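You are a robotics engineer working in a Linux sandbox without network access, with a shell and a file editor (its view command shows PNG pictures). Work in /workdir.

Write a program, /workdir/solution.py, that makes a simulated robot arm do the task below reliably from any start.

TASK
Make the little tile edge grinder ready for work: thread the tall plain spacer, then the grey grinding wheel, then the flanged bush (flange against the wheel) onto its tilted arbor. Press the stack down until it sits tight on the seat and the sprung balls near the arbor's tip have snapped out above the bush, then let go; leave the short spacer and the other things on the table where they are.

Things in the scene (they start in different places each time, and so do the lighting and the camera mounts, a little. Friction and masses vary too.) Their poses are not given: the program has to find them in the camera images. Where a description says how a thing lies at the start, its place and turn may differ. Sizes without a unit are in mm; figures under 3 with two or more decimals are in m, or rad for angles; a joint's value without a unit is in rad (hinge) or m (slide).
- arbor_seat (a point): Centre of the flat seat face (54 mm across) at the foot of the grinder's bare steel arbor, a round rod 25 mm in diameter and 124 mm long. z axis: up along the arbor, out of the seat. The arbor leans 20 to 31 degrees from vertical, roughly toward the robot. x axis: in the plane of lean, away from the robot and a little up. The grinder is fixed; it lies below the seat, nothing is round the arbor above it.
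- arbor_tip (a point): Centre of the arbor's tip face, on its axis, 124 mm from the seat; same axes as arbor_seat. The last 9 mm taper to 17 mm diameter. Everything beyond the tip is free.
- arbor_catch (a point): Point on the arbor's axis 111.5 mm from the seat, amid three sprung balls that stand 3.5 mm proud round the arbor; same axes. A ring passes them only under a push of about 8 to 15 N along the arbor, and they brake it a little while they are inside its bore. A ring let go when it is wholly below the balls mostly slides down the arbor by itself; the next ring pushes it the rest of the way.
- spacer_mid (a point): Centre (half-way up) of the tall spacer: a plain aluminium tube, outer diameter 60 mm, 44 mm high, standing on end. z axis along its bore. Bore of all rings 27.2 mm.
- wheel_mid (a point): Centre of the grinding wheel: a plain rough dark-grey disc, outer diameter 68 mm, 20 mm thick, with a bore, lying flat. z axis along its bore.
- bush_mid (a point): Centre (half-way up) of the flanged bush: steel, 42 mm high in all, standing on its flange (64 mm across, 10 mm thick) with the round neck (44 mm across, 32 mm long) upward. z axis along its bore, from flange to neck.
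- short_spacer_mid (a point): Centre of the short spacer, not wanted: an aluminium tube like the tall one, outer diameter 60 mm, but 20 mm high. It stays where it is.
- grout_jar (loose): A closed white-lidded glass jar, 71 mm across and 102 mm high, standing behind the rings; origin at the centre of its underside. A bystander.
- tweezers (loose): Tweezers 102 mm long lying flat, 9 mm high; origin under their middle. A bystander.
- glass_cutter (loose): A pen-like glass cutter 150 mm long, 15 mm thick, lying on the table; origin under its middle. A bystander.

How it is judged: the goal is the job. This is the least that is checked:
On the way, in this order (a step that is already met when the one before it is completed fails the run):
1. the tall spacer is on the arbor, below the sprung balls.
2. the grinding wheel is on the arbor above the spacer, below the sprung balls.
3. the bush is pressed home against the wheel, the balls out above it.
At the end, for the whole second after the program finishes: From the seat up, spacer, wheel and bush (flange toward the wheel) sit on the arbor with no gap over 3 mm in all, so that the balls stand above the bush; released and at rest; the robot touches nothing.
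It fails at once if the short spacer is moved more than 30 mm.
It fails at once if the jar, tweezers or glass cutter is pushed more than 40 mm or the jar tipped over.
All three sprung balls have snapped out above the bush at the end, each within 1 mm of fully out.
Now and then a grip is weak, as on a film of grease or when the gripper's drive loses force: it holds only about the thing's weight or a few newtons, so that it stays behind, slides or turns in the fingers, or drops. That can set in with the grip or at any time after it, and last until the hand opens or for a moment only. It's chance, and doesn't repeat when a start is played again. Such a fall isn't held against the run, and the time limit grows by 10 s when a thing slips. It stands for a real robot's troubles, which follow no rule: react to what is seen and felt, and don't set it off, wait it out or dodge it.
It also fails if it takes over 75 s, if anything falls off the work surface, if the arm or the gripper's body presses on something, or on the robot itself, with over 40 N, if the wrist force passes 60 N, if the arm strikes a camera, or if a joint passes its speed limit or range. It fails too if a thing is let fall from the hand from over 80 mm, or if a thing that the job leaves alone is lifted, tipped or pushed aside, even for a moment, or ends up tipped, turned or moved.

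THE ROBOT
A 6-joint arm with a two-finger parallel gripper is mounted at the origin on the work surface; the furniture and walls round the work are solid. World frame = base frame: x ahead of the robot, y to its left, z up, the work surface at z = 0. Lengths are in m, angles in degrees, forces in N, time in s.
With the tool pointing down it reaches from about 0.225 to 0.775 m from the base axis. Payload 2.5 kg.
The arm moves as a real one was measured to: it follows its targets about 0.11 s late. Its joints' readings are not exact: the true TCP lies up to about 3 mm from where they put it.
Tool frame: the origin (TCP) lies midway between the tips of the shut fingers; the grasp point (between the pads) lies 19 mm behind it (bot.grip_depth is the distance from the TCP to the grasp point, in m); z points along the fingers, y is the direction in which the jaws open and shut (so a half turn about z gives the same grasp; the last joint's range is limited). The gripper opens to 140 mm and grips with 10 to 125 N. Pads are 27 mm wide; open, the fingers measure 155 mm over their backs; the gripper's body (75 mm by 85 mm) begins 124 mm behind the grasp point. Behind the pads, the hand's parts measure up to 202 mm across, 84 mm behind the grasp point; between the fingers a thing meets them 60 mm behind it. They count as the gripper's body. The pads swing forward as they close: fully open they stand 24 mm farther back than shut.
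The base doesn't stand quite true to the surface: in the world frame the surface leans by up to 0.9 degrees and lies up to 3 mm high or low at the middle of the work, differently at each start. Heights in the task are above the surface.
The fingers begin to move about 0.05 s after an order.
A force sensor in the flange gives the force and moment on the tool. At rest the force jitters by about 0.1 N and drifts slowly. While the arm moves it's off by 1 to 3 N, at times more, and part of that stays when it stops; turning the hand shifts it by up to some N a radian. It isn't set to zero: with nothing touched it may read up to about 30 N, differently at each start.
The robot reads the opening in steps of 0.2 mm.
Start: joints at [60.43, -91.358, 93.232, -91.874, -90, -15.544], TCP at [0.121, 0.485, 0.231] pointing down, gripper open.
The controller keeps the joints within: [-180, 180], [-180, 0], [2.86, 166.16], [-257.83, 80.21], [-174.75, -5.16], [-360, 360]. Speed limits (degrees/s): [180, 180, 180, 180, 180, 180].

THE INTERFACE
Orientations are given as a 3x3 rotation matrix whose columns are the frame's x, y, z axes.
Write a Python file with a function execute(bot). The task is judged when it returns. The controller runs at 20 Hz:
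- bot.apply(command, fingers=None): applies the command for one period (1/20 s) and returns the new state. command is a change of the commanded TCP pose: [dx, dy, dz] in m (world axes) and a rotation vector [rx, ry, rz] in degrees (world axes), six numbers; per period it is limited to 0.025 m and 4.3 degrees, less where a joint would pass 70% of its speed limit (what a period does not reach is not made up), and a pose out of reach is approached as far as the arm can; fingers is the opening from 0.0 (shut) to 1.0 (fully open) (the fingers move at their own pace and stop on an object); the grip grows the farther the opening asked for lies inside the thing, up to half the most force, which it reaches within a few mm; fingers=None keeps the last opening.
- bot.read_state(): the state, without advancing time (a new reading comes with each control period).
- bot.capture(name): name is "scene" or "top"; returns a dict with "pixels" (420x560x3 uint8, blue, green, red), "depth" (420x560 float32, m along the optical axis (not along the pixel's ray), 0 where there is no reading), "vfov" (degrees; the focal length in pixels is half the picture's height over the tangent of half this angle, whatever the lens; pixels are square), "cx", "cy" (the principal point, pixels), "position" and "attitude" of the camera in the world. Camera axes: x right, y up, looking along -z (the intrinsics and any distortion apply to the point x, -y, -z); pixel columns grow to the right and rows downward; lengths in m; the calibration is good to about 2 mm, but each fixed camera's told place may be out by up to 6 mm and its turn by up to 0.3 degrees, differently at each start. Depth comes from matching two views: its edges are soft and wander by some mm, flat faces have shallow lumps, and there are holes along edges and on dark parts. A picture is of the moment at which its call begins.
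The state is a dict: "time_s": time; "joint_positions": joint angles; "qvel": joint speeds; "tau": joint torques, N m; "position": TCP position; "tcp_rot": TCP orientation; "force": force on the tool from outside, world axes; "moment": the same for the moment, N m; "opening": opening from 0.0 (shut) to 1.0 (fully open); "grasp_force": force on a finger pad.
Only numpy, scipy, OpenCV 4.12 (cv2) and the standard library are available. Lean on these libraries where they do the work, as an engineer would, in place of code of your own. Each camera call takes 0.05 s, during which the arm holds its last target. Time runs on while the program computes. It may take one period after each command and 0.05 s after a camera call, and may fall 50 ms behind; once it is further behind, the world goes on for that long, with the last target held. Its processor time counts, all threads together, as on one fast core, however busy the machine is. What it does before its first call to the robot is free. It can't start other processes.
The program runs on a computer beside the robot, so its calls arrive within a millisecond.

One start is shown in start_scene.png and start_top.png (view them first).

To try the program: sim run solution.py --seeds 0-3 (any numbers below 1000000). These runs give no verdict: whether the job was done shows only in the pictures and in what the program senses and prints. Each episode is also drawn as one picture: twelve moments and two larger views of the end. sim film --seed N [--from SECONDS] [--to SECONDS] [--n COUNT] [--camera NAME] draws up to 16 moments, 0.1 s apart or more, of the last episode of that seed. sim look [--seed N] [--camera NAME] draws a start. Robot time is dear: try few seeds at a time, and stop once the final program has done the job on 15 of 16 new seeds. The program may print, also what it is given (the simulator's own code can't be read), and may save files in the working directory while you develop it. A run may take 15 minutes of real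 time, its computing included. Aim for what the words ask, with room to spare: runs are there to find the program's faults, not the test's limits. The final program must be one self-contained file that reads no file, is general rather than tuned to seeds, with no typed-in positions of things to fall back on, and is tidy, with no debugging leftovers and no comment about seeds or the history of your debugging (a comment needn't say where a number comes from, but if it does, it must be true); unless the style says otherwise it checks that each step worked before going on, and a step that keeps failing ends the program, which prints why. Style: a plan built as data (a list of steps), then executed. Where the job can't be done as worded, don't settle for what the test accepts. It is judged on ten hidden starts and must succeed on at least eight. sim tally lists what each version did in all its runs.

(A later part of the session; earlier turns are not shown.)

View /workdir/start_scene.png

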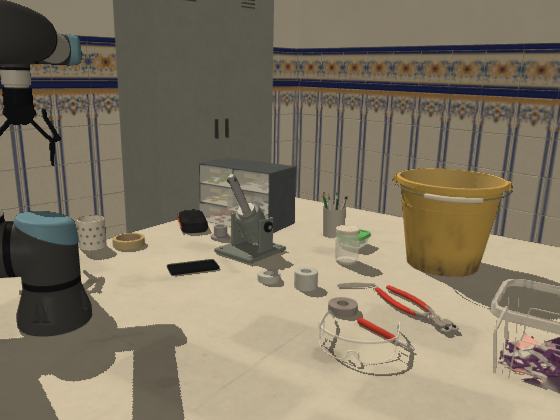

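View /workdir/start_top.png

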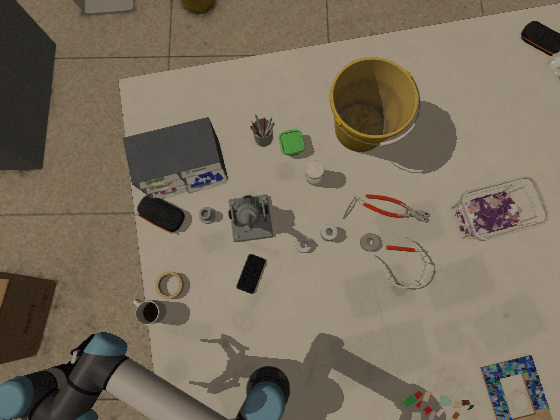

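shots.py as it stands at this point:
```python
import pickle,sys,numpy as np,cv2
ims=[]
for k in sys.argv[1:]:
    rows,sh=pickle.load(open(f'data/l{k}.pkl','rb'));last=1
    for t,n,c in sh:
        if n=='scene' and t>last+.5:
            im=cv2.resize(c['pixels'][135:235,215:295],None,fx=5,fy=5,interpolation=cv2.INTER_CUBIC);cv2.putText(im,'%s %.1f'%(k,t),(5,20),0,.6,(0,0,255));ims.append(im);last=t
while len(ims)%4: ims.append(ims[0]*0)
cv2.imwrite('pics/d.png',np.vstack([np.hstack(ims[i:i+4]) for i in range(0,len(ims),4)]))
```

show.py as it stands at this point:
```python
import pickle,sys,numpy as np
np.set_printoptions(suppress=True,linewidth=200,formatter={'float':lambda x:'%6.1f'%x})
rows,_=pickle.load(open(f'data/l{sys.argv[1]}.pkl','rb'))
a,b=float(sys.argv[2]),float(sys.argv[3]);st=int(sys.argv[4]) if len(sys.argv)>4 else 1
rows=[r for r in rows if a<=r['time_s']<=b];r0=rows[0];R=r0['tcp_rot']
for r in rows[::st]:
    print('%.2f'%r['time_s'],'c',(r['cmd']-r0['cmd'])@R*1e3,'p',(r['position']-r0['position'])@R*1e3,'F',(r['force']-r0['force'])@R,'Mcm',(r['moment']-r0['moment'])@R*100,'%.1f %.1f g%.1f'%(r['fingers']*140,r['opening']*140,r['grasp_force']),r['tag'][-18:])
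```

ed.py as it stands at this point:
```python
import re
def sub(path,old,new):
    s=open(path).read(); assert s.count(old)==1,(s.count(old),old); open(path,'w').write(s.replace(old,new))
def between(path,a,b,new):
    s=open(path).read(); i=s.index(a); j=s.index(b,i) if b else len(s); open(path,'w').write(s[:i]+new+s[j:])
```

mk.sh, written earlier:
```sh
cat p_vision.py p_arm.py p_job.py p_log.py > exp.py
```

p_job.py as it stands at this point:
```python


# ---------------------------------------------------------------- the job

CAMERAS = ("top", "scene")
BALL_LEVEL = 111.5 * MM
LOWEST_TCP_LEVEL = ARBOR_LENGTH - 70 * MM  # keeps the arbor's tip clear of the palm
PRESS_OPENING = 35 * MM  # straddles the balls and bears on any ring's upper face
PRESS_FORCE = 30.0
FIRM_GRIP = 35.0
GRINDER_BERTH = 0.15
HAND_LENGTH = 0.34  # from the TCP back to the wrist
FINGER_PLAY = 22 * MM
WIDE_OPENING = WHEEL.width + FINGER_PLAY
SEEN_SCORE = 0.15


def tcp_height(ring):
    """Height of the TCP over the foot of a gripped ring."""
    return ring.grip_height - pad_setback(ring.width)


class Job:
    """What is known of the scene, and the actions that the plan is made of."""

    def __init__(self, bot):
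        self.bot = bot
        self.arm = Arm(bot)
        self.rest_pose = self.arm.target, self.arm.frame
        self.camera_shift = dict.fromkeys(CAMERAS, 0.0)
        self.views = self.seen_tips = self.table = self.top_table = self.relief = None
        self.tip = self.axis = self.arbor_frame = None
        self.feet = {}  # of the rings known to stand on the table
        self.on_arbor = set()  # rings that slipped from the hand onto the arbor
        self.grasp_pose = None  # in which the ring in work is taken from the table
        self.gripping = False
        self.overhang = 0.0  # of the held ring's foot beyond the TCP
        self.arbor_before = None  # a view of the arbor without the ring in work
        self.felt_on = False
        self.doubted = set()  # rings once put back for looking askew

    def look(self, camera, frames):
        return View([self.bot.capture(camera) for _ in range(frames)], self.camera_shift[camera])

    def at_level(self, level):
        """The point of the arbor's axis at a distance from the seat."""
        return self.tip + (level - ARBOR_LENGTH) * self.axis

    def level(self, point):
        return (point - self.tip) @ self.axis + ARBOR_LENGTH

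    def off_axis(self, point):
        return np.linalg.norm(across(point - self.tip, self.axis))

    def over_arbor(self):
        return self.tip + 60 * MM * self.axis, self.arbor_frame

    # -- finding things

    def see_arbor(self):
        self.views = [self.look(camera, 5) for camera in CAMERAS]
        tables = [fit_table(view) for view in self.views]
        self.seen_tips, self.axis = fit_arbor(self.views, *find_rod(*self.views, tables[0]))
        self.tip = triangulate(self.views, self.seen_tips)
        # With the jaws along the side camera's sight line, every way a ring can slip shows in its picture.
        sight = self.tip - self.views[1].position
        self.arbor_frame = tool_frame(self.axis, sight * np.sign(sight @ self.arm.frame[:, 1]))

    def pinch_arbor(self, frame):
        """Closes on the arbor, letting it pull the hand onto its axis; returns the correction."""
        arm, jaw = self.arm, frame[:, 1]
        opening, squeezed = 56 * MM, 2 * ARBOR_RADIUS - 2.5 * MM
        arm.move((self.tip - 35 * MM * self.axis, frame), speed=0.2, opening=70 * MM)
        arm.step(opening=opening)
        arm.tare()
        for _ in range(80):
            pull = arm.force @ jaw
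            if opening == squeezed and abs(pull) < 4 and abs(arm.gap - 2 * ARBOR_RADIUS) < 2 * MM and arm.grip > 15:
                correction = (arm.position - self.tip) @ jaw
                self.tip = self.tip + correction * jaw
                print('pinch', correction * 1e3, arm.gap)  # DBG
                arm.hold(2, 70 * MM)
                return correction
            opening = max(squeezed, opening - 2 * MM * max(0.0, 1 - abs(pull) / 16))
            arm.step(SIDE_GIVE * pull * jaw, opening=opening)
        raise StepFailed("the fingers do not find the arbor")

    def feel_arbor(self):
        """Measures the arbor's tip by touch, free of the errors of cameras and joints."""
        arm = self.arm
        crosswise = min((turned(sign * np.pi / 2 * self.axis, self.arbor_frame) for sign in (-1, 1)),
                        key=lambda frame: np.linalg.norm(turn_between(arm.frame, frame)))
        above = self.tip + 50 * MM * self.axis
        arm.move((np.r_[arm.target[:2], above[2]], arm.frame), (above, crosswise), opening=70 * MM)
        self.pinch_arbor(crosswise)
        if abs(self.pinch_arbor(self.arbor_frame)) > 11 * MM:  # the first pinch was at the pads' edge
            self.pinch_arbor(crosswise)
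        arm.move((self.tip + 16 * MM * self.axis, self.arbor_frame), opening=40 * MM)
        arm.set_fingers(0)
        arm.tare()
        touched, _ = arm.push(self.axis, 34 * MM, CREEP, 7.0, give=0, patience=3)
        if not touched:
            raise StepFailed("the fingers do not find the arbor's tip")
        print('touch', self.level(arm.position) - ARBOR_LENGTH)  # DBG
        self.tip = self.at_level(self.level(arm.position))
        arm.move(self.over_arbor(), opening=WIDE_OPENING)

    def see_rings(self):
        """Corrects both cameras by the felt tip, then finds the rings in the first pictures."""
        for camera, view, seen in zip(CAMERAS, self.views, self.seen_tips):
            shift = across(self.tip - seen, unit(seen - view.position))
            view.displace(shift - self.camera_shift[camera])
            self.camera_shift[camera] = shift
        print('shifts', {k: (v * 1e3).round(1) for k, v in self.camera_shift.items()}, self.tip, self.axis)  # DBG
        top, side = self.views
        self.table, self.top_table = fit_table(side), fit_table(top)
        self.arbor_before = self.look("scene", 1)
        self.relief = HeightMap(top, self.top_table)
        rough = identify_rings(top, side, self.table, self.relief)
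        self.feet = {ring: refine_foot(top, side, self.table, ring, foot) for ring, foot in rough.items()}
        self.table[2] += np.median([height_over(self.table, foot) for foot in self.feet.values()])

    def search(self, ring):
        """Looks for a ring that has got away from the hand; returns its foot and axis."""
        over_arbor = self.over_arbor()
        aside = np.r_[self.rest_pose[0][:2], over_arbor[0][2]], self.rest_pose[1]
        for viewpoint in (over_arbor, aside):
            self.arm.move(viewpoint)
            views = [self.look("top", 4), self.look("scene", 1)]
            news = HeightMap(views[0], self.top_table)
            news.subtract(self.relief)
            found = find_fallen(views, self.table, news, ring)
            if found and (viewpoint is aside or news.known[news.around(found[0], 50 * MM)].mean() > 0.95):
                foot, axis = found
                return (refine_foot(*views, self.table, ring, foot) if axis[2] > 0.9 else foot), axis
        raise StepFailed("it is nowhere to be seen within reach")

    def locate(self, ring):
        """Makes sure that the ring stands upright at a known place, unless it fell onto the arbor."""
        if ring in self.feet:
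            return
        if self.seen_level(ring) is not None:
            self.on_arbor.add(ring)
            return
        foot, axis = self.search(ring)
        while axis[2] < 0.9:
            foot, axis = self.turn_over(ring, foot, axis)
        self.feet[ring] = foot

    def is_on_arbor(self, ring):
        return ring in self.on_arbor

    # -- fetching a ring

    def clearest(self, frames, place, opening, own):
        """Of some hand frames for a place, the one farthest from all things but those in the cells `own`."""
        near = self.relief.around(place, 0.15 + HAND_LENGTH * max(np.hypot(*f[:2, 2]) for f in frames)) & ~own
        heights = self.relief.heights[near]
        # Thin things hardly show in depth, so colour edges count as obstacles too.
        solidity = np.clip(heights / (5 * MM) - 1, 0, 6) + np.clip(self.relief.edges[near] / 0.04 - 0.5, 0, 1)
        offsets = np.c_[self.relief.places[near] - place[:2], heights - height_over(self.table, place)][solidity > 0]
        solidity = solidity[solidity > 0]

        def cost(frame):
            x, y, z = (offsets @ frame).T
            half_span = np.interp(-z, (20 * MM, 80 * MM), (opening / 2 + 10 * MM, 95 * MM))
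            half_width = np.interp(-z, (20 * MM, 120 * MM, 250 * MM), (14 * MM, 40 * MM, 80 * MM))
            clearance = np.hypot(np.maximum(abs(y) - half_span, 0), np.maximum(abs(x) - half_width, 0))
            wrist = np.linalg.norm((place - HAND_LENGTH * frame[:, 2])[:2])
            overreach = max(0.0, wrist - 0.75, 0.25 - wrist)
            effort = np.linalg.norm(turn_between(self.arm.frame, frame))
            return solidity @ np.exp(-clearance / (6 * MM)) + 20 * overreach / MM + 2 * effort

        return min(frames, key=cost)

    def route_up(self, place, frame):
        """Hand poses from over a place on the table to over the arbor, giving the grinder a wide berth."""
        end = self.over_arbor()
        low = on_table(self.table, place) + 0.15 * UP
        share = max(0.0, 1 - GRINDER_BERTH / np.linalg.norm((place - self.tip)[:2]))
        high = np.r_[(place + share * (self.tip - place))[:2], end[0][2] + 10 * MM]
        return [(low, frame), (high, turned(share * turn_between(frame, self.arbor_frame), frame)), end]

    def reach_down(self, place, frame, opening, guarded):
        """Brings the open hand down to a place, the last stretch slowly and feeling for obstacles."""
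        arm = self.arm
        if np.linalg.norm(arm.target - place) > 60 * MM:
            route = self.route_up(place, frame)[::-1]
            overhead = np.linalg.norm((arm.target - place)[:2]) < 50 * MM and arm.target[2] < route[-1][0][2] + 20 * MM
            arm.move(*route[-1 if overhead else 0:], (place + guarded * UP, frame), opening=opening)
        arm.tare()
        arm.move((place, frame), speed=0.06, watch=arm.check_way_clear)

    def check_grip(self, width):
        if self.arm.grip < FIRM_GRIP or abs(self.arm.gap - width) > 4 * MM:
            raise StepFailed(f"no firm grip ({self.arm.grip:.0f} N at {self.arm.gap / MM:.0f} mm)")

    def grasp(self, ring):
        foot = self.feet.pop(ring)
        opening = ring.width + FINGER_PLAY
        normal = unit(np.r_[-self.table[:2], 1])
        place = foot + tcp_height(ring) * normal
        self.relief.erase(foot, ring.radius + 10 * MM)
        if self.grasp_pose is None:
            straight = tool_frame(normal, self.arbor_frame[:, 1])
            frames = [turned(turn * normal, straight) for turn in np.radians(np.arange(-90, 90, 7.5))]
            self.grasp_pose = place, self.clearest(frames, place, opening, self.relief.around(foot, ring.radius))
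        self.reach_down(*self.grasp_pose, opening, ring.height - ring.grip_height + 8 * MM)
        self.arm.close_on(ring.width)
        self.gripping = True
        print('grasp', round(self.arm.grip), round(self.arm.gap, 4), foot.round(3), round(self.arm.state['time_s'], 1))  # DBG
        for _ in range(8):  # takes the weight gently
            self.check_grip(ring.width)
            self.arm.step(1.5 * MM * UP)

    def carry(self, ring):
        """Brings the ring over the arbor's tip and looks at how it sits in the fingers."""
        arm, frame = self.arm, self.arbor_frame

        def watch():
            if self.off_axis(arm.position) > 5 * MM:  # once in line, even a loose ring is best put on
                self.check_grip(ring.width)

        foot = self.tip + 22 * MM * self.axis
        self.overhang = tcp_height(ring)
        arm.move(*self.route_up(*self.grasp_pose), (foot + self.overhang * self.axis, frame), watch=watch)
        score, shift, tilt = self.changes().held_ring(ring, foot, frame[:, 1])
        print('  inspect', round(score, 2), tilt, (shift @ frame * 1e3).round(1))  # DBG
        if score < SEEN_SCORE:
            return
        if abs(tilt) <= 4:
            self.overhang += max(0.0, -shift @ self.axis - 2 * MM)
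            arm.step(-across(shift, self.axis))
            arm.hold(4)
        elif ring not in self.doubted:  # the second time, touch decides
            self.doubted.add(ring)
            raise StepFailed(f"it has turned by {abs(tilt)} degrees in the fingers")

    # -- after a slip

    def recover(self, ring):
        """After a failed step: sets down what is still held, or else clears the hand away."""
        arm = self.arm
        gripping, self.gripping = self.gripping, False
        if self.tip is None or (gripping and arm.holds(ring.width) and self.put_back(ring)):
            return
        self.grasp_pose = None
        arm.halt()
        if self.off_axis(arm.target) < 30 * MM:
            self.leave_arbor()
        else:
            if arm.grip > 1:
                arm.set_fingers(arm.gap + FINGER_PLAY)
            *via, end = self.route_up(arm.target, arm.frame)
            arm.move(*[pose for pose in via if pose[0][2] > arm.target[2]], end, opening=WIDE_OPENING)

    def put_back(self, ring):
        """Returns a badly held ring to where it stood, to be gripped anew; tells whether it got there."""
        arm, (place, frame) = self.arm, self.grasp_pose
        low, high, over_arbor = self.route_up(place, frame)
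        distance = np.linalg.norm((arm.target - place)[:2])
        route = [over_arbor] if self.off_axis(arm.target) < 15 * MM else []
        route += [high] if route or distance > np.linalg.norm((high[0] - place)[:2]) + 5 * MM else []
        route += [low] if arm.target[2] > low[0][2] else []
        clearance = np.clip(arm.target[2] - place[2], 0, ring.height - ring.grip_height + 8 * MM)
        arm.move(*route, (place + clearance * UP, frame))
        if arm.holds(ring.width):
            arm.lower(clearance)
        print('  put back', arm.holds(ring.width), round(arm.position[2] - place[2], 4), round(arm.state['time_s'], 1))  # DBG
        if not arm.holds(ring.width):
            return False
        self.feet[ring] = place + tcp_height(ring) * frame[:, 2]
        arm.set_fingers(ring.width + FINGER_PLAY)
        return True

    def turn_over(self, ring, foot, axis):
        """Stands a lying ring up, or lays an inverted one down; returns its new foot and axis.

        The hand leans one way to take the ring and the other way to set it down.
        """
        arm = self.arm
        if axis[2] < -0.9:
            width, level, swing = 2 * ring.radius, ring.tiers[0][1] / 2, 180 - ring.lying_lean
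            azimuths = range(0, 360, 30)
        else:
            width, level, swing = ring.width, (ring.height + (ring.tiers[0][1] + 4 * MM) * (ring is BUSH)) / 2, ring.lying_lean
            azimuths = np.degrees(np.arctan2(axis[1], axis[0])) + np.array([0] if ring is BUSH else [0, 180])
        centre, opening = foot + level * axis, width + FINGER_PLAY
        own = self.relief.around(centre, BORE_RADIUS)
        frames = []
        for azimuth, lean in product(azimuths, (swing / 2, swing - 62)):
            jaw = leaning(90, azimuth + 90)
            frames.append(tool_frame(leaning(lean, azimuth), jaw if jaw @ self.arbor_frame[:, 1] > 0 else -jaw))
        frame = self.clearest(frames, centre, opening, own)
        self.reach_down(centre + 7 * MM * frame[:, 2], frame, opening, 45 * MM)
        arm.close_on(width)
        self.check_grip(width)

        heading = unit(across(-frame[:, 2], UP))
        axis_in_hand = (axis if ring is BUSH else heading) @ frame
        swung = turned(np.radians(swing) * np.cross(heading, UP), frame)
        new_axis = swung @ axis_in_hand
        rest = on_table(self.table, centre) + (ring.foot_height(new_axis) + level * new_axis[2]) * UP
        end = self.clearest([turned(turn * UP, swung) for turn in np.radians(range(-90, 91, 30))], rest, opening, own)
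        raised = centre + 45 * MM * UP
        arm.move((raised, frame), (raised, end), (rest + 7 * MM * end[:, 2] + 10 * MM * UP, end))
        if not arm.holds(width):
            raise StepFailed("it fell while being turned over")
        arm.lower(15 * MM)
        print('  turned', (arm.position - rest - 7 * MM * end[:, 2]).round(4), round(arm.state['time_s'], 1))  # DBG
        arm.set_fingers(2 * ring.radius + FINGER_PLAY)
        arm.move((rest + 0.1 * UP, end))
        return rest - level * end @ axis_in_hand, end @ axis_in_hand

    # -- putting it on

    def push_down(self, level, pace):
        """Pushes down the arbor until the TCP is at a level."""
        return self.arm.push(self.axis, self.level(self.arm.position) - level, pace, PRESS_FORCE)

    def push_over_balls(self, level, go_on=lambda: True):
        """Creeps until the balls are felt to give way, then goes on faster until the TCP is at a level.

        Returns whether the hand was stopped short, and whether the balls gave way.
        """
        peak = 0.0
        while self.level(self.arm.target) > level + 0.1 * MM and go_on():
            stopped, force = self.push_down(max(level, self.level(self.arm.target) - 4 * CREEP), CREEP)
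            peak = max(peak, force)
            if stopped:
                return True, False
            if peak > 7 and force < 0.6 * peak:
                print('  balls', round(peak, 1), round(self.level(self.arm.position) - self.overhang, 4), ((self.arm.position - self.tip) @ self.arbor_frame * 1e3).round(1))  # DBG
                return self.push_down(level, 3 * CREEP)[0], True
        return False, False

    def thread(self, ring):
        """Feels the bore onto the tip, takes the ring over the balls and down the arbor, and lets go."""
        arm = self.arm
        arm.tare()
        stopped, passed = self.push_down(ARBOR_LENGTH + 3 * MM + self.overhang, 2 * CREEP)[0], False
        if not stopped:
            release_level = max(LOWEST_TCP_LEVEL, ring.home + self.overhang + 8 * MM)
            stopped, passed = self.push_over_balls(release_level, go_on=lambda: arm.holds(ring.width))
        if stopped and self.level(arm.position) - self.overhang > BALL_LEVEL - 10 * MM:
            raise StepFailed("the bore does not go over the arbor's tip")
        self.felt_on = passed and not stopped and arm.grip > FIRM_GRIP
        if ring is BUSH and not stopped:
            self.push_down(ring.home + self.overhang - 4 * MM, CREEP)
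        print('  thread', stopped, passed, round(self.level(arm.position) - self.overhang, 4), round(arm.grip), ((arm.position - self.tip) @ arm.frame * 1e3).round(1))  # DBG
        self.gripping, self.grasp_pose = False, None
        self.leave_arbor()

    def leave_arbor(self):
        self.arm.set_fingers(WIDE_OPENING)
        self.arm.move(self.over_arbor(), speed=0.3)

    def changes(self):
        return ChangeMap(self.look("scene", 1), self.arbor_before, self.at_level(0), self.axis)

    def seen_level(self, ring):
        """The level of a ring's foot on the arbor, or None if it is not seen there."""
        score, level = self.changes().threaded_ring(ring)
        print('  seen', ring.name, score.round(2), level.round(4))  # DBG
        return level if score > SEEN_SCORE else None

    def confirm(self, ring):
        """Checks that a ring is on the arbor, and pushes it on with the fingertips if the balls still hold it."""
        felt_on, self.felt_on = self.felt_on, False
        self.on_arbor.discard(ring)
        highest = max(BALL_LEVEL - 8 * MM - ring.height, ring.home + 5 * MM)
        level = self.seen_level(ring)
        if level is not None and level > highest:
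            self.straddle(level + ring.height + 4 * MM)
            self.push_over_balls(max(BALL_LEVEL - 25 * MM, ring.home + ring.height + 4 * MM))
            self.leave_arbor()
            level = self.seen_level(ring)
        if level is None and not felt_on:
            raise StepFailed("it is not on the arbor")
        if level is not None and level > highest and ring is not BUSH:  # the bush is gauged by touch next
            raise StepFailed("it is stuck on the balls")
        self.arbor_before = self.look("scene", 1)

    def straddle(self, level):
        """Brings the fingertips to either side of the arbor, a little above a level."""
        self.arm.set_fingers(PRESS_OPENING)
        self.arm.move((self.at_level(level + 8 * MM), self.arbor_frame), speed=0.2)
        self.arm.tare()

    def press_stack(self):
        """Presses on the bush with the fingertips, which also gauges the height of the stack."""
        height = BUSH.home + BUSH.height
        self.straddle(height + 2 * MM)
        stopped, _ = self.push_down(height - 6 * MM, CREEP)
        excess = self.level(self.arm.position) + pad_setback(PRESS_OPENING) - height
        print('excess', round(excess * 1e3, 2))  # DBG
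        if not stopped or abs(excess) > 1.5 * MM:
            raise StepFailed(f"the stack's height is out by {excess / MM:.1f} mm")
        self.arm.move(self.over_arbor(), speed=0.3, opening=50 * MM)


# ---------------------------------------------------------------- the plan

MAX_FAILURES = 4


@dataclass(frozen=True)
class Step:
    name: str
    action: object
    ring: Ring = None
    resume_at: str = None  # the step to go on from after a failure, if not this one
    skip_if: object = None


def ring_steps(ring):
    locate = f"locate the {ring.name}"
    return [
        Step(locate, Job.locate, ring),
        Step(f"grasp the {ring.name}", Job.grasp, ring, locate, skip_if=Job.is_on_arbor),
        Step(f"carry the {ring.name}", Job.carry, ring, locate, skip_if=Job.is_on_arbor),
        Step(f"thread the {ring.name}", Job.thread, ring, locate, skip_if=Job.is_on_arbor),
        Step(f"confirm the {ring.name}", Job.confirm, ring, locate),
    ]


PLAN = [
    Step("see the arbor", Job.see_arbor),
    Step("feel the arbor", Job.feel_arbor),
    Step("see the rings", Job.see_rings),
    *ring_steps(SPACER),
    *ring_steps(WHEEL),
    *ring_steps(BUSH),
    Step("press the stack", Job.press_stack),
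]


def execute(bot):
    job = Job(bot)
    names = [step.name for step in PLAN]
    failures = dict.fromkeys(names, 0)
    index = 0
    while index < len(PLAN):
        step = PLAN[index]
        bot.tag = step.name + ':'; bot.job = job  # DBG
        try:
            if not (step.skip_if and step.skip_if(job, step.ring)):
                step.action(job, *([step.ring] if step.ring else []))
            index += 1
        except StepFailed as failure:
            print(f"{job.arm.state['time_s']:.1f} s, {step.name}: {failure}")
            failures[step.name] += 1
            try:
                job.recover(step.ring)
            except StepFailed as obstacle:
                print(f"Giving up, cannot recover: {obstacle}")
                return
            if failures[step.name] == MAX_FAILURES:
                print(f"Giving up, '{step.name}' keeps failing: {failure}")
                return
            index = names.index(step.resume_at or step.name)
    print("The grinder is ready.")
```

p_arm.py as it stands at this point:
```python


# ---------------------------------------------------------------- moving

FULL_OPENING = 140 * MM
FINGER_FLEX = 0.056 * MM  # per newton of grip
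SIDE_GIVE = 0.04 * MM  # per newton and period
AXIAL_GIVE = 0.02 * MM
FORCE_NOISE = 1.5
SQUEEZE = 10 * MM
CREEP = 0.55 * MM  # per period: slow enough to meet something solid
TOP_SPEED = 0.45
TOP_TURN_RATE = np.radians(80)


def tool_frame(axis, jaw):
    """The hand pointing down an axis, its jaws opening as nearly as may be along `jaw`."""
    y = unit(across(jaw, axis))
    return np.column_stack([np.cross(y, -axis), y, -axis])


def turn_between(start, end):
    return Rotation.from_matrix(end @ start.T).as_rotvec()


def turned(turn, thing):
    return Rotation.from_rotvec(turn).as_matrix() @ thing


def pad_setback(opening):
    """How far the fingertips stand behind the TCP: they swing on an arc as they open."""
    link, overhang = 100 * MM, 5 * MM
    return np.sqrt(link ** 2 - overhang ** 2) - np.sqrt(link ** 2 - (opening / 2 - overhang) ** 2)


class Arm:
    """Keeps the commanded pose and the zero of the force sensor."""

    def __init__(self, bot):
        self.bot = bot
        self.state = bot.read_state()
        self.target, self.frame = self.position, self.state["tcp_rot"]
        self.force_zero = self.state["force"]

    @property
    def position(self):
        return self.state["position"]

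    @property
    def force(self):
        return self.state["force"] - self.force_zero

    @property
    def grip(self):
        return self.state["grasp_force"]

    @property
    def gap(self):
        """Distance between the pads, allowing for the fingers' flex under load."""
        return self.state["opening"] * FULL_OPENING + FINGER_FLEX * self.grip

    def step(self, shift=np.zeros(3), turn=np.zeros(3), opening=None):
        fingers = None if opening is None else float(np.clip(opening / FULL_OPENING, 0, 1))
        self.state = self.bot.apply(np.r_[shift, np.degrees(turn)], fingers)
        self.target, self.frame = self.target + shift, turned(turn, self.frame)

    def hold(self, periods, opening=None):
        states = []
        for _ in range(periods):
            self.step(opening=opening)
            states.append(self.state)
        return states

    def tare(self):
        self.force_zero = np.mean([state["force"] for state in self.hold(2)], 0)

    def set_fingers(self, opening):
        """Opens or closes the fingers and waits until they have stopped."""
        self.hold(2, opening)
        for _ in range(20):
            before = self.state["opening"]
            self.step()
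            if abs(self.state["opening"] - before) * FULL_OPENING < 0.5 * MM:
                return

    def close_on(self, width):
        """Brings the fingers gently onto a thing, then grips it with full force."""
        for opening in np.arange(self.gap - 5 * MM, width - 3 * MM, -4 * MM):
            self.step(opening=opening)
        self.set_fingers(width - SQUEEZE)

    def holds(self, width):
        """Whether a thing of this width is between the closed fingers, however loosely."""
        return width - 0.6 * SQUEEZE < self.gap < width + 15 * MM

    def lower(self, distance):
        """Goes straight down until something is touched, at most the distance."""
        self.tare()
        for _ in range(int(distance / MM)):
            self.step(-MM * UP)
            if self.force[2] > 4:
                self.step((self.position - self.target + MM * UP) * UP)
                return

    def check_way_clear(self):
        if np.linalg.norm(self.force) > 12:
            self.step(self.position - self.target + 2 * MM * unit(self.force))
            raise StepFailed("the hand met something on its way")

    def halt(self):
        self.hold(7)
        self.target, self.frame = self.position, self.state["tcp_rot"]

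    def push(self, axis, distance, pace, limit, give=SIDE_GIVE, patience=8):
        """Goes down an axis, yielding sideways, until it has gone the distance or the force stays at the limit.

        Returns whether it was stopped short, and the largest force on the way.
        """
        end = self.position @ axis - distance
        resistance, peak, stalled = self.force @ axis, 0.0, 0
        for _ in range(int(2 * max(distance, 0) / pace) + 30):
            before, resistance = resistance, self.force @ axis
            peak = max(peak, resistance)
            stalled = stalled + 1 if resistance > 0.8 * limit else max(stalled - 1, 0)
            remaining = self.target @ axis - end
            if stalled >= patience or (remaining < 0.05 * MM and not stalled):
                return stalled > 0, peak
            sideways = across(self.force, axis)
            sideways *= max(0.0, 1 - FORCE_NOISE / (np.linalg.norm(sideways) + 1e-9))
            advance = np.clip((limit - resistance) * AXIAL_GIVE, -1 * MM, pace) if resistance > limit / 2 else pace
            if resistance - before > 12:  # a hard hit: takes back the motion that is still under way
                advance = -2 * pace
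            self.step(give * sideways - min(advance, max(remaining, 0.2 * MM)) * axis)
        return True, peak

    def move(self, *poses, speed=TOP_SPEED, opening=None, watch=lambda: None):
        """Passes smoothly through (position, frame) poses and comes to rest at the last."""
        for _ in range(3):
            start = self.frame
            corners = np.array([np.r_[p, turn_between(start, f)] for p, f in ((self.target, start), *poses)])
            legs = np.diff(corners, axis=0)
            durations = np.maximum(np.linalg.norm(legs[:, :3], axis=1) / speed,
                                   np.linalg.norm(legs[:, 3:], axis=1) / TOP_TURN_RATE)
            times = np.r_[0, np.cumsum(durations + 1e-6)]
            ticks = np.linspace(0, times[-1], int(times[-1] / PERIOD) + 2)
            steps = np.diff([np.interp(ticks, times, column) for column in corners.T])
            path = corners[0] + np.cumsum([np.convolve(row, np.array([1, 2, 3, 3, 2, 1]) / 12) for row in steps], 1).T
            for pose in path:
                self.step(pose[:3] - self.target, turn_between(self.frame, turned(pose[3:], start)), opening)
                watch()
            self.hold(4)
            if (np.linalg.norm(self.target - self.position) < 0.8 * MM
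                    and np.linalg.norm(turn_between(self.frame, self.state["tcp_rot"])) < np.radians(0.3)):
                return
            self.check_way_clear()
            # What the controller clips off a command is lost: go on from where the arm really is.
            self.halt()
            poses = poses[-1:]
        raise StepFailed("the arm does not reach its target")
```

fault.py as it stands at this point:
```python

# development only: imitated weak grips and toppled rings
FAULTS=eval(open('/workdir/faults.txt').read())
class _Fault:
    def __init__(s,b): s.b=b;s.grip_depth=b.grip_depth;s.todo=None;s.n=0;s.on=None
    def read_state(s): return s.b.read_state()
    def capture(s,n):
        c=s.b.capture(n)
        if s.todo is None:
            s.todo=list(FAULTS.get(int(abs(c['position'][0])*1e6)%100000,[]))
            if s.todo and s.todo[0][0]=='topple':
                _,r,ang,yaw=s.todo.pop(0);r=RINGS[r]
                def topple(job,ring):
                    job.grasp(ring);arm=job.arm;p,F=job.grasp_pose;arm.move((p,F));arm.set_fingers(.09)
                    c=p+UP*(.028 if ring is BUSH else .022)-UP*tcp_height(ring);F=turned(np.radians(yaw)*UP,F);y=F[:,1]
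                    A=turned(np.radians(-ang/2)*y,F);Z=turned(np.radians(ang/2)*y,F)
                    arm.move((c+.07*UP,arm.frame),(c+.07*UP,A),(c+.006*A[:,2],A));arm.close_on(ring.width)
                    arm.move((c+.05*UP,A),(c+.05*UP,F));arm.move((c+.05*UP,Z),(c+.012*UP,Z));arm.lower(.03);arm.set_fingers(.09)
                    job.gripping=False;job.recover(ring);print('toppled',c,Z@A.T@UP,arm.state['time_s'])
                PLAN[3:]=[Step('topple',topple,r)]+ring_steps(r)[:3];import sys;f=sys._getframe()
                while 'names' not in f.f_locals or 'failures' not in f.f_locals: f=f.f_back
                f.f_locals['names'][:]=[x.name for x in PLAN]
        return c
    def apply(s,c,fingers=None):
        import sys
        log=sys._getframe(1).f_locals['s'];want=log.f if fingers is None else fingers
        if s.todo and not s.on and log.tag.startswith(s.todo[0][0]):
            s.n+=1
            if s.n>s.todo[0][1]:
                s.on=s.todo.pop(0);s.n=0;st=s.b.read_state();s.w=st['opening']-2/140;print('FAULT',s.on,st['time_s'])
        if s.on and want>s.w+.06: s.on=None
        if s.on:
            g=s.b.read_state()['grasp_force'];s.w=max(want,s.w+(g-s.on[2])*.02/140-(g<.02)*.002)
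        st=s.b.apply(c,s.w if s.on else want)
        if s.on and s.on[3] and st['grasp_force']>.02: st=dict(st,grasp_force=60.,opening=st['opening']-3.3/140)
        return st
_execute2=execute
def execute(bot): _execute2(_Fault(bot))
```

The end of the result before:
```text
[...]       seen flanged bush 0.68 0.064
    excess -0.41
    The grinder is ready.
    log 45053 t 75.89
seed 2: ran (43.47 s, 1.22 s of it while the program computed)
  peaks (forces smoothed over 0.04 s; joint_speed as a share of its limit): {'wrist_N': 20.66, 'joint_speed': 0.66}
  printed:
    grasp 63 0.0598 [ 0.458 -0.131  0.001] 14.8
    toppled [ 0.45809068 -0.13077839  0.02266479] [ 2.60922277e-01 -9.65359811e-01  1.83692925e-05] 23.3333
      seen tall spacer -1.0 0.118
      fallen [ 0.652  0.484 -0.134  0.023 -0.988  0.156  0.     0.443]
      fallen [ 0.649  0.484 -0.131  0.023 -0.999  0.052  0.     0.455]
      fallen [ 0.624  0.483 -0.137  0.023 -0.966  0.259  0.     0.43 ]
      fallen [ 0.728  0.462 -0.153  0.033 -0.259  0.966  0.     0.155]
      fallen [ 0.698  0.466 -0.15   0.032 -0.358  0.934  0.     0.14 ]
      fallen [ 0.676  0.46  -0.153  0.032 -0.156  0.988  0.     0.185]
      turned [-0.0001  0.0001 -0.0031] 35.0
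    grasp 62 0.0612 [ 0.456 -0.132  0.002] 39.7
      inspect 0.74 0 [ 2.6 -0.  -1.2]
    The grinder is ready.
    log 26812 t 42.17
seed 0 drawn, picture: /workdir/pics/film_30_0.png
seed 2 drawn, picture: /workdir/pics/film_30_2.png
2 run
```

```bash
cd /workdir; python3 shots.py 45053; python3 show.py 45053 45.2 58.5 4 | cut -c1-6,30-150
```

View /workdir/pics/d.png

```text
45.23 ] p [   0.0    0.0    0.0] F [   0.0    0.0    0.0] Mcm [   0.0    0.0    0.0] 58.0 63.2 g64.5 ead/push_down/push
45.43 ] p [   0.0    0.0    4.4] F [   0.0   -0.2    0.2] Mcm [   1.1   -0.7    0.8] 58.0 63.2 g64.5 ead/push_down/push
45.63 ] p [   0.0    0.0    8.8] F [  -0.0    0.9   -0.0] Mcm [   1.9   -0.7    0.3] 58.0 63.2 g64.5 ead/push_down/push
45.83 ] p [   0.0   -0.0   12.9] F [  -0.0    0.8    0.1] Mcm [  -0.5    1.1    0.4] 58.0 63.2 g64.5 lls/push_down/push
46.03 ] p [  -0.0    0.0   15.2] F [   0.2    0.6    0.1] Mcm [  -0.8    0.7   -0.2] 58.0 60.8 g60.0 lls/push_down/push
46.23 ] p [  -0.0    0.0   17.4] F [   0.1    0.6   -0.3] Mcm [   0.8    1.0    0.4] 58.0 62.9 g60.0 lls/push_down/push
46.43 ] p [  -0.0   -0.0   19.6] F [   0.6    0.6    0.2] Mcm [   2.1    1.9   -0.0] 58.0 62.8 g60.0 lls/push_down/push
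46.63 ] p [  -0.0    0.0   21.8] F [  -0.5    0.7   -0.2] Mcm [   0.7   -2.0   -0.6] 58.0 62.8 g60.0 lls/push_down/push
46.83 ] p [  -0.0    0.0   24.0] F [  -0.4    0.9   -0.3] Mcm [  -0.2   -3.0    0.1] 58.0 62.8 g60.0 lls/push_down/push
47.03 ] p [  -0.1    0.0   26.1] F [   0.6    1.2   -2.8] Mcm [  -1.0   17.6    1.1] 58.0 62.8 g60.0 lls/push_down/push
47.23 ] p [  -0.5    0.1   27.9] F [   0.8    0.1   -8.9] Mcm [  39.1   12.5    0.7] 58.0 62.8 g60.0 lls/push_down/push
47.43 ] p [  -0.8    0.2   29.8] F [  -0.3   -0.4   -9.9] Mcm [  48.3  -10.9    0.9] 58.0 62.8 g60.0 lls/push_down/push
47.63 ] p [  -0.9    0.2   31.9] F [  -0.5   -1.0  -10.1] Mcm [  49.4  -19.1    0.0] 58.0 62.8 g60.0 lls/push_down/push
47.83 ] p [  -1.0    0.2   34.1] F [  -0.7   -0.8  -11.0] Mcm [  48.9  -24.9   -0.3] 58.0 62.8 g60.0 lls/push_down/push
48.03 ] p [  -1.0    0.2   36.2] F [  -1.5   -0.4  -11.1] Mcm [  48.0  -26.4   -0.2] 58.0 62.8 g60.0 lls/push_down/push
48.23 ] p [  -1.1    0.2   38.4] F [  -0.5   -1.3  -12.2] Mcm [  49.5  -21.6    0.9] 58.0 62.8 g60.0 lls/push_down/push
48.43 ] p [  -1.1    0.2   40.6] F [  -1.4   -0.1   -9.9] Mcm [  24.2  -39.2   -0.5] 58.0 62.8 g60.0 lls/push_down/push
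48.63 ] p [  -1.1    0.2   42.9] F [  -1.1   -0.1   -9.7] Mcm [  20.9  -28.0    0.4] 58.0 62.8 g60.0 lls/push_down/push
48.83 ] p [  -1.1    0.2   45.1] F [  -0.8    0.5  -11.1] Mcm [  21.7  -27.0    0.1] 58.0 62.8 g60.0 lls/push_down/push
49.03 ] p [  -1.1    0.2   47.3] F [  -1.1    0.6  -10.5] Mcm [  18.7  -31.2    0.9] 58.0 62.8 g60.0 lls/push_down/push
49.23 ] p [  -1.1    0.2   49.5] F [  -0.5    0.6  -10.9] Mcm [  19.0  -27.8    0.6] 58.0 62.8 g60.0 lls/push_down/push
49.43 ] p [  -1.2    0.2   51.7] F [  -0.9    0.0  -10.4] Mcm [  18.2  -31.1   -0.4] 58.0 62.8 g60.0 lls/push_down/push
49.63 ] p [  -1.2    0.2   53.9] F [  -1.0    0.1   -9.7] Mcm [  18.1  -30.3    0.5] 58.0 62.8 g60.0 lls/push_down/push
49.83 ] p [  -1.2    0.2   56.1] F [  -1.4    0.3  -10.3] Mcm [  17.1  -32.1    0.3] 58.0 62.8 g60.0 lls/push_down/push
50.03 ] p [  -1.2    0.2   58.3] F [  -1.2    0.5  -10.3] Mcm [  13.7  -28.7    0.0] 58.0 62.8 g60.0 lls/push_down/push
50.23 ] p [  -1.2    0.2   60.5] F [  -1.0    0.7  -10.4] Mcm [  13.2  -27.9    0.7] 58.0 62.8 g60.0 lls/push_down/push
50.43 ] p [  -1.2    0.2   62.7] F [  -0.4    0.4  -10.0] Mcm [  11.3  -30.0    0.1] 58.0 62.9 g60.0 lls/push_down/push
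50.63 ] p [  -1.3    0.2   64.9] F [  -0.8    0.5  -10.2] Mcm [  11.6  -29.7    0.8] 58.0 62.9 g60.0 lls/push_down/push
50.83 ] p [  -1.3    0.2   67.1] F [  -0.7    0.1  -10.0] Mcm [  11.1  -31.2    0.3] 58.0 62.9 g60.0 lls/push_down/push
51.03 ] p [  -1.3    0.2   69.3] F [  -0.9    0.3  -10.6] Mcm [  11.6  -31.9    1.1] 58.0 62.9 g60.0 lls/push_down/push
51.23 ] p [  -1.3    0.2   71.5] F [  -0.5    0.5  -10.3] Mcm [   9.6  -32.0    0.8] 58.0 62.9 g60.0 lls/push_down/push
51.43 ] p [  -1.3    0.2   73.7] F [  -0.7    0.6   -9.9] Mcm [   8.6  -32.2    0.8] 58.0 62.9 g60.0 lls/push_down/push
51.63 ] p [  -1.3    0.2   75.9] F [  -1.0    1.2  -10.0] Mcm [   6.3  -34.4   -0.0] 58.0 62.9 g60.0 lls/push_down/push
51.83 ] p [  -1.3    0.2   78.1] F [  -1.3    0.2   -9.6] Mcm [   5.6  -35.7   -0.0] 58.0 62.9 g60.0 lls/push_down/push
52.03 ] p [  -1.3    0.2   80.3] F [  -0.9    0.1   -9.1] Mcm [   5.4  -33.3   -0.1] 58.0 62.9 g60.0 lls/push_down/push
52.23 ] p [  -1.3    0.2   82.6] F [  -0.6    0.5   -8.4] Mcm [   0.4  -33.3    0.1] 58.0 62.9 g60.0 lls/push_down/push
52.43 ] p [  -1.2    0.2   84.8] F [  -0.6    0.2   -8.4] Mcm [  -3.1  -34.0    0.5] 58.0 62.9 g60.0 lls/push_down/push
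52.63 ] p [  -0.8    0.1   86.9] F [  -1.0    0.8   -1.4] Mcm [  -8.6  -29.2    0.0] 90.0 76.0 g0.0 r/set_fingers/hold
52.83 ] p [  -0.7   -0.0   87.2] F [  -1.2    0.8   -0.8] Mcm [ -10.0  -33.0   -0.1] 90.0 90.0 g0.0 d/leave_arbor/move
53.03 ] p [  -0.3   -0.3   74.0] F [  -1.2    0.7    0.3] Mcm [  -9.9  -30.0    0.3] 90.0 90.0 g0.0 d/leave_arbor/move
53.23 ] p [  -1.0    0.1   23.7] F [  -0.9    1.3   -0.4] Mcm [ -13.5  -30.2    1.2] 90.0 90.0 g0.0 d/leave_arbor/move
53.43 ] p [  -1.5    0.4  -27.9] F [  -1.3    1.5   -4.4] Mcm [ -11.4  -32.0   -0.3] 90.0 90.0 g0.0 d/leave_arbor/move
53.63 ] p [  -1.1    0.2  -42.5] F [  -0.7    1.0   -1.5] Mcm [  -9.6  -30.2   -0.3] 90.0 90.0 g0.0 ve_arbor/move/hold
53.88 ] p [  -0.9    0.1  -42.8] F [  -0.8    0.5   -0.7] Mcm [  -8.3  -31.1    0.2] 35.0 67.7 g0.0 raddle/set_fingers
54.08 ] p [  -0.9    0.1  -42.8] F [  -0.7    0.3   -0.9] Mcm [  -8.1  -30.9    0.2] 35.0 35.0 g0.0 raddle/set_fingers
54.28 ] p [  -1.1    0.2  -38.8] F [  -1.5    1.0   -3.0] Mcm [  -7.9  -29.9   -0.4] 35.0 35.0 g0.0 firm/straddle/move
54.48 ] p [  -0.9    0.1  -15.8] F [  -1.2    0.5   -0.4] Mcm [  -8.6  -31.2   -0.8] 35.0 35.0 g0.0 firm/straddle/move
54.68 ] p [  -0.8    0.0   -7.0] F [  -1.1    1.1   -1.6] Mcm [ -10.1  -31.2    0.1] 35.0 35.0 g0.0 straddle/move/hold
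54.88 ] p [  -0.9    0.1   -6.8] F [  -0.8    0.8   -2.2] Mcm [  -9.4  -29.8    0.8] 35.0 35.0 g0.0 lls/push_down/push
55.08 ] p [  -1.2    0.3   -5.4] F [  -0.9    2.3   -4.8] Mcm [ -62.1  -48.4    0.9] 35.0 35.0 g1.6 lls/push_down/push
55.28 ] p [  -1.6    0.8   -3.8] F [  -2.2    4.9   -8.2] Mcm [-148.9  -86.4    1.7] 35.0 35.0 g3.7 lls/push_down/push
55.48 ] p [  -2.0    1.6   -2.0] F [  -3.2    7.2  -11.3] Mcm [-230.5 -109.8    1.0] 35.0 35.0 g5.4 lls/push_down/push
55.68 ] p [  -2.5    2.6   -0.1] F [  -3.3    8.4  -13.0] Mcm [-300.4 -114.8   -1.0] 35.0 35.0 g6.7 lls/push_down/push
55.88 ] p [  -3.0    3.8    1.9] F [  -3.4    9.2  -15.8] Mcm [-312.4 -140.1    1.8] 35.0 35.0 g8.3 lls/push_down/push
56.08 ] p [  -3.9    4.7    3.4] F [  -4.2    6.7  -22.1] Mcm [-228.8 -157.4   -2.6] 35.0 35.0 g10.7 lls/push_down/push
56.28 ] p [  -4.5    5.3    4.2] F [  -3.9    5.2  -22.9] Mcm [-193.8 -167.0   -4.7] 35.0 35.0 g11.0 lls/push_down/push
56.48 ] p [  -4.9    5.7    4.8] F [  -4.8    4.6  -24.6] Mcm [-169.4 -169.3   -5.2] 35.0 35.0 g11.5 lls/push_down/push
56.68 ] p [  -4.6    5.9    6.3] F [  -2.9    6.5  -12.1] Mcm [-192.9 -106.5   -2.3] 35.0 35.0 g5.7 lls/push_down/push
56.88 ] p [  -4.9    6.4    8.3] F [  -4.4    6.4  -13.0] Mcm [-210.7 -179.8    0.0] 35.0 35.0 g5.8 lls/push_down/push
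57.08 ] p [  -5.9    7.4   12.2] F [  -7.3    8.8  -15.6] Mcm [-301.2 -269.8   -1.2] 35.0 35.0 g7.6 lls/push_down/push
57.28 ] p [  -7.1    8.6   18.4] F [  -9.6   10.4  -14.2] Mcm [-340.3 -337.0   -0.1] 35.0 35.0 g6.9 lls/push_down/push
57.48 ] p [  -6.7    7.7   22.2] F [  -4.6   -1.2   -5.1] Mcm [  85.0 -136.5   -7.8] 35.0 35.0 g1.8 lls/push_down/push
57.68 ] p [  -7.2    7.2   25.2] F [   4.1   -9.5  -33.9] Mcm [ 390.3  160.6    3.4] 35.0 35.0 g12.7 lls/push_down/push
57.88 ] p [  -7.2    6.5   25.7] F [  -2.1   -3.7  -22.8] Mcm [ 180.2  -49.7   -3.4] 35.0 35.0 g8.5 lls/push_down/push
58.08 ] p [  -7.0    6.0   26.4] F [  -2.6   -2.0  -18.5] Mcm [ 134.4  -92.2   -3.9] 35.0 35.0 g7.1 lls/push_down/push
58.28 ] p [  -6.4    5.1   29.7] F [  -0.7   -5.6   -7.8] Mcm [ 244.3  -57.9   -4.9] 35.0 35.0 g4.2 lls/push_down/push
58.48 ] p [  -5.8    3.9   36.9] F [  -1.3   -5.4   -4.6] Mcm [ 216.0  -30.3   -1.0] 35.0 35.0 g3.3 lls/push_down/push
```

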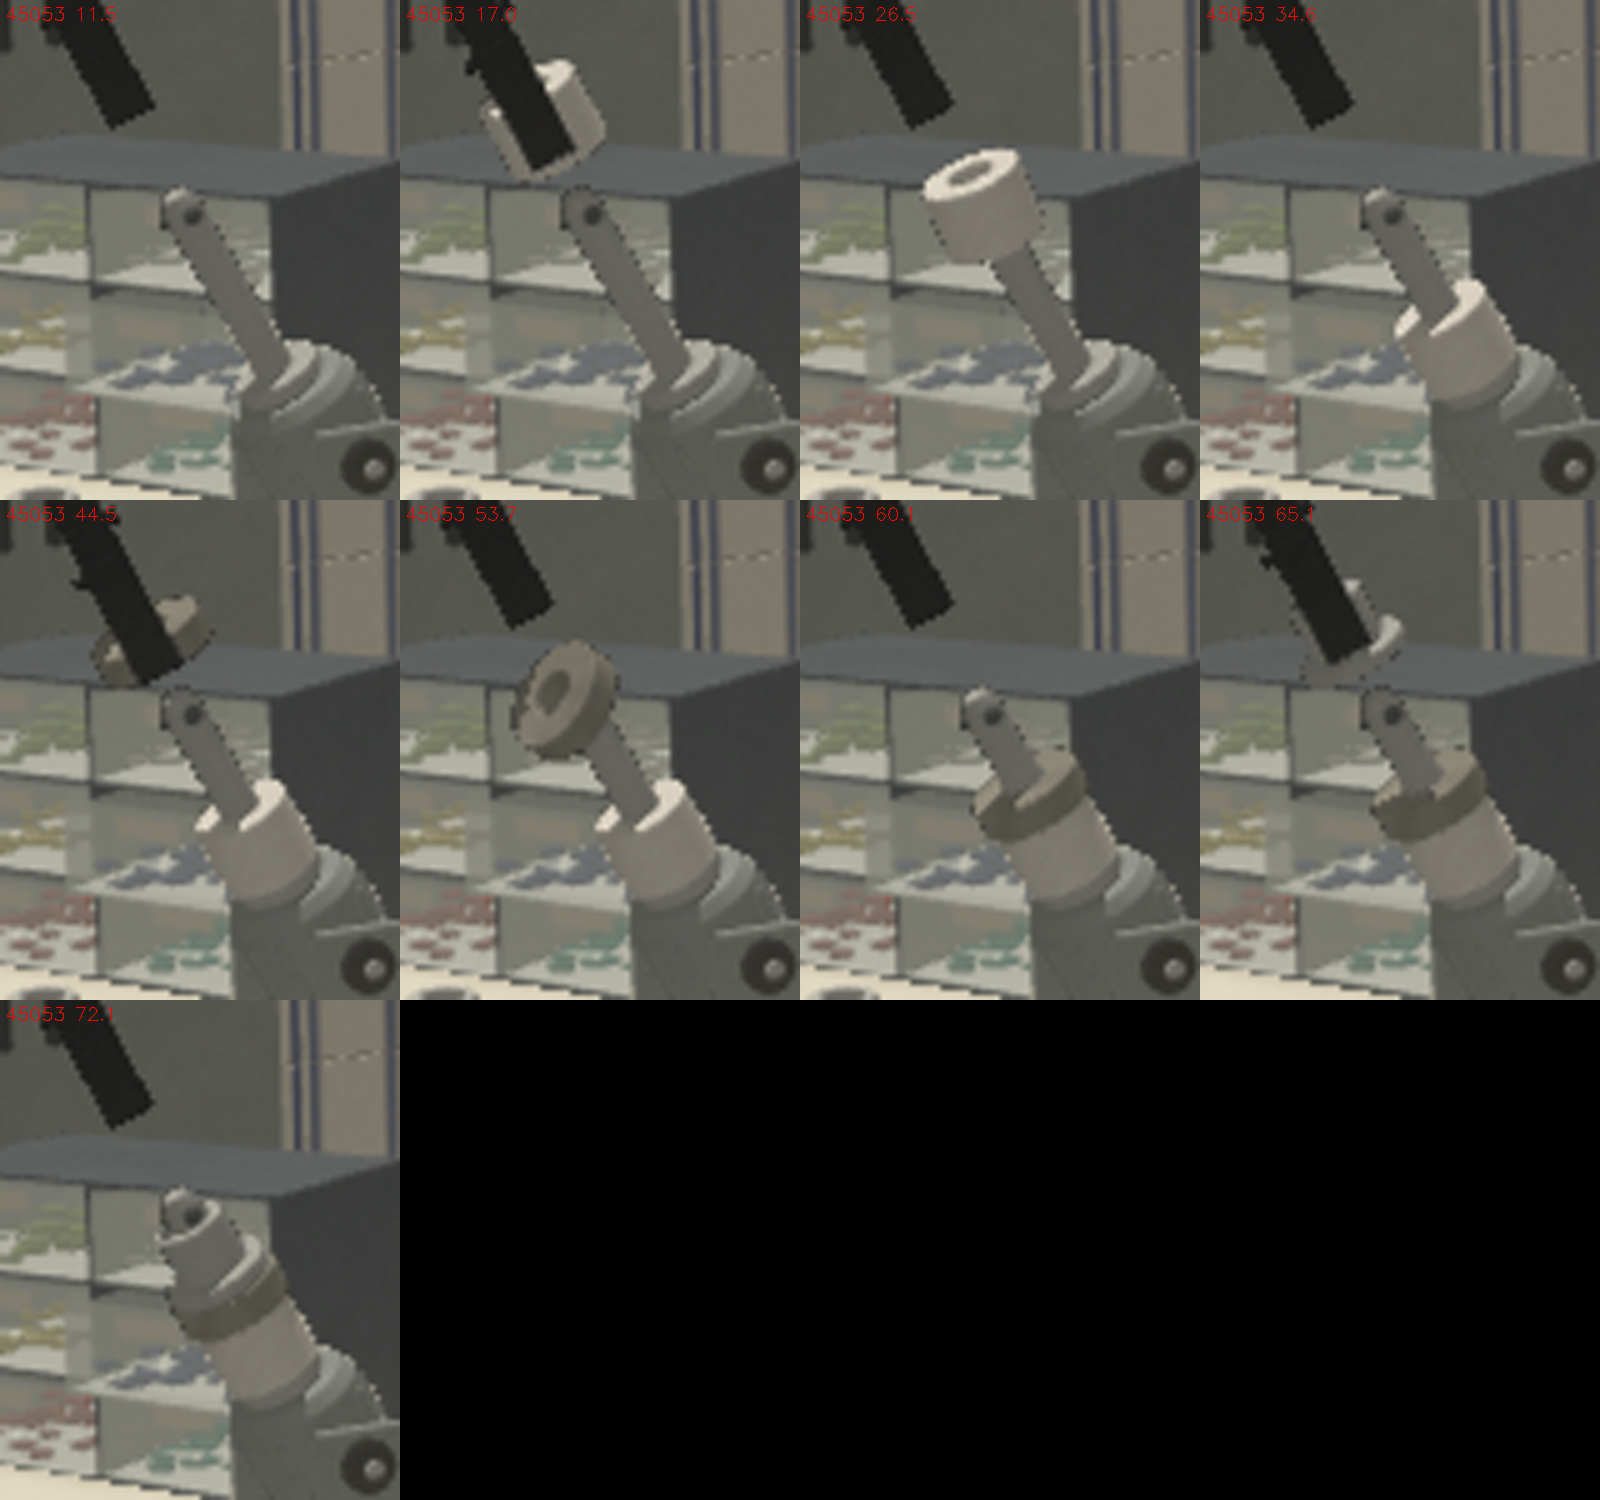

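```bash
cd /workdir; cat > e5.py <<'E'
from ed import *
p='p_job.py'
sub(p,'''        """Pushes down the arbor until the TCP is at a level."""
        return self.arm.push(self.axis, self.level(self.arm.position) - level, pace, PRESS_FORCE)''','''        """Pushes down the arbor until the TCP is at a level. A held ring may guide the hand sideways."""
        give = SIDE_GIVE if self.gripping else 0.0
        return self.arm.push(self.axis, self.level(self.arm.position) - level, pace, PRESS_FORCE, give)''')
sub(p,"PRESS_OPENING = 35 * MM  # straddles the balls and bears on any ring's upper face\n","")
sub(p,"SEEN_SCORE = 0.15\n","HELD_SCORE = 0.15  # least silhouette scores, on a scale from -1 (nothing there) to 1\nTHREADED_SCORE = -0.2\n")
sub(p,"score < SEEN_SCORE","score < HELD_SCORE");sub(p,"score > SEEN_SCORE","score > THREADED_SCORE")
sub(p,'''

class Job:''','''

def press_opening(ring):
    """The opening at which the fingertips pass the balls and bear on a ring's upper face."""
    return ring.width / 2 + 13 * MM


class Job:''')
sub(p,"            self.straddle(level + ring.height + 4 * MM)\n","""            askew = 18 * MM if level > BALL_LEVEL - 5 * MM else 0.0  # on top of the balls it may hang askew
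            self.straddle(ring, level + askew)
""")
between(p,"    def straddle","        self.arm.tare()\n\n    def press_stack",'''    def straddle(self, ring, level):
        """Brings the fingertips to either side of the arbor, a little above a ring whose foot is at a level."""
        self.arm.set_fingers(press_opening(ring))
        self.arm.move((self.at_level(level + ring.height + 10 * MM), self.arbor_frame), speed=0.2)
''')
sub(p,"self.straddle(height + 2 * MM)","self.straddle(BUSH, BUSH.home)")
sub(p,"pad_setback(PRESS_OPENING)","pad_setback(press_opening(BUSH))")
sub(p,'''        if level is not None and level > highest and ring is not BUSH:  # the bush is gauged by touch next
''','''        if level is not None and level > highest + 2 * MM:
''')
sub(p,"ring.home + ring.height + 4 * MM))","ring.home + ring.height + 3 * MM))")
sub('p_arm.py',"give=SIDE_GIVE, patience","give, patience")
sub('fault.py',"F=turned(np.radians(yaw)*UP,F)","F=tool_frame(UP,p*[1,1,0])")
E
cat > faults.txt <<'E'
{45053:[('thread the grind',22,3,1)],
 62516:[('carry the tall',14,0.3,1),('carry the flang',18,0.3,1)],
 21473:[('topple',2,107,0)],24022:[('topple',2,146,0)]}
E
python3 e5.py && sh mk.sh && sim run expf.py --seeds 0,1,3,5 | grep -v -e pinch -e touch -e shifts
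```

```text
seed 0: ran (64.49 s, 0.99 s of it while the program computed)
  peaks (forces smoothed over 0.04 s; joint_speed as a share of its limit): {'wrist_N': 33.76, 'joint_speed': 0.65}
  printed:
    grasp 62 0.0617 [ 0.467 -0.168 -0.   ] 14.9
      inspect 0.86 0 [-2.6  0.  -3.5]
      balls 17.3 0.1062 [ 3.8 -0.4  6.9]
      thread False True 0.0457 64 [ 3.9 -0.3 67.3]
      seen tall spacer 0.91 -0.002
    grasp 64 0.0673 [ 0.598 -0.248  0.001] 26.6
      inspect 0.77 0 [-0.7 -0.  -1.3]
    FAULT ('thread the grind', 22, 3, 1) 30.15
      thread False False 0.0544 60 [ 0.2  0.2 68.8]
      seen grinding wheel 0.24 0.114
      balls 22.4 0.1097 [-0.3  0.3 13.4]
      seen grinding wheel 0.77 0.044
    grasp 62 0.0442 [0.596 0.185 0.005] 50.5
      inspect 0.6 0 [ 0.9 -0.  -1.3]
      balls 17.8 0.1085 [0.5 0.3 1.9]
      thread False True 0.0631 65 [ 0.9 -0.  47.2]
      seen flanged bush 0.68 0.064
    excess -0.26
    The grinder is ready.
    log 45053 t 63.19
seed 1: ran (71.12 s, 1.77 s of it while the program computed)
  peaks (forces smoothed over 0.04 s; joint_speed as a share of its limit): {'wrist_N': 33.53, 'joint_speed': 0.66}
  printed:
    grasp 63 0.0598 [ 0.64  -0.128  0.001] 14.6
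    15.1 s, carry the tall spacer: no firm grip (11 N at 59 mm)
    FAULT ('carry the tall', 14, 0.3, 1) 15.7167
      put back True 0.0054 16.2
    grasp 64 0.0598 [ 0.64  -0.128  0.001] 17.6
      inspect 0.66 0 [-2.2  0.  -0.1]
      balls 17.9 0.1085 [ 2.6 -0.1  4.6]
      thread False True 0.0463 64 [ 2.3  0.3 66.7]
      seen tall spacer 0.76 0.0
    grasp 62 0.0677 [ 0.474 -0.112  0.002] 29.0
      inspect 0.77 0 [-1.5  0.  -0.3]
      balls 19.2 0.1086 [ 1.6 -0.3 14.5]
      thread False True 0.0562 64 [ 1.8 -0.2 66.9]
      seen grinding wheel 0.74 0.044
    grasp 63 0.0437 [0.496 0.306 0.004] 40.4
    40.5 s, grasp the flanged bush: no firm grip (27 N at 43 mm)
      put back True 0.0036 41.3
    grasp 62 0.0437 [0.496 0.306 0.004] 42.6
    FAULT ('carry the flang', 18, 0.3, 1) 43.925
      inspect 0.61 12 [ 4.5 -0.  18.8]
    44.6 s, carry the flanged bush: it has turned by 12 degrees in the fingers
      put back False 0.0021 48.0
      seen flanged bush -1.0 0.118
      fallen [0.797 0.283 0.244 0.007 0.    0.    1.    0.31 ]
      fallen [ 0.641  0.287  0.236  0.05  -0.    -0.    -1.     0.416]
      fallen [ 0.528  0.282  0.225  0.034  0.247  0.922 -0.298  0.54 ]
    grasp 61 0.0444 [0.285 0.246 0.006] 57.6
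      inspect 0.56 0 [-0.5 -0.   1. ]
      balls 17.7 0.1107 [ 0.5  0.2 -0.3]
      thread False True 0.0662 65 [ 0.4  0.6 44.2]
      seen flanged bush 0.77 0.064
    excess -0.11
    The grinder is ready.
    log 62516 t 69.75
seed 3: stopped at 39.14 s: the arm or the gripper's body pressed on something with over 40 N (39.14 s, 1.42 s of it while the program computed)
  peaks (forces smoothed over 0.04 s; joint_speed as a share of its limit): {'wrist_N': 18.73, 'joint_speed': 0.69}
  printed:
    grasp 61 0.0449 [ 0.45  -0.061 -0.003] 14.7
    toppled [ 0.45009953 -0.06098489  0.0250711 ] [-0.07508015 -0.55412966 -0.82903757] 26.3417
      seen flanged bush -1.0 0.118
      fallen [ 0.317  0.443 -0.082  0.035  0.601 -0.742 -0.298  0.689]
      fallen [ 0.308  0.437 -0.08   0.033  0.742 -0.601 -0.298  0.688]
      fallen [ 0.298  0.441 -0.077  0.027  0.922 -0.247 -0.298  0.664]
      fallen [ 0.767  0.45  -0.09   0.038 -0.    -0.    -1.     0.148]
      fallen [ 0.374  0.462 -0.095  0.02  -0.922  0.247 -0.298  0.608]
      fallen [ 0.372  0.461 -0.093  0.02  -0.953  0.05  -0.298  0.606]
      turned [ 0.0004 -0.0002 -0.0023] 37.6
seed 5: stopped at 17.62 s: the arm or the gripper's body pressed on something with over 40 N (arm wrist2 on head_c3) (17.62 s, 0.66 s of it while the program computed)
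  peaks (forces smoothed over 0.04 s; joint_speed as a share of its limit): {'wrist_N': 16.08, 'joint_speed': 0.63}
  printed:
    grasp 62 0.0448 [ 0.479 -0.269 -0.002] 14.7
seed 0 drawn, picture: /workdir/pics/film_34_0.png
seed 1 drawn, picture: /workdir/pics/film_34_1.png
seed 3 drawn, picture: /workdir/pics/film_34_3.png
seed 5 drawn, picture: /workdir/pics/film_34_5.png
4 run
```

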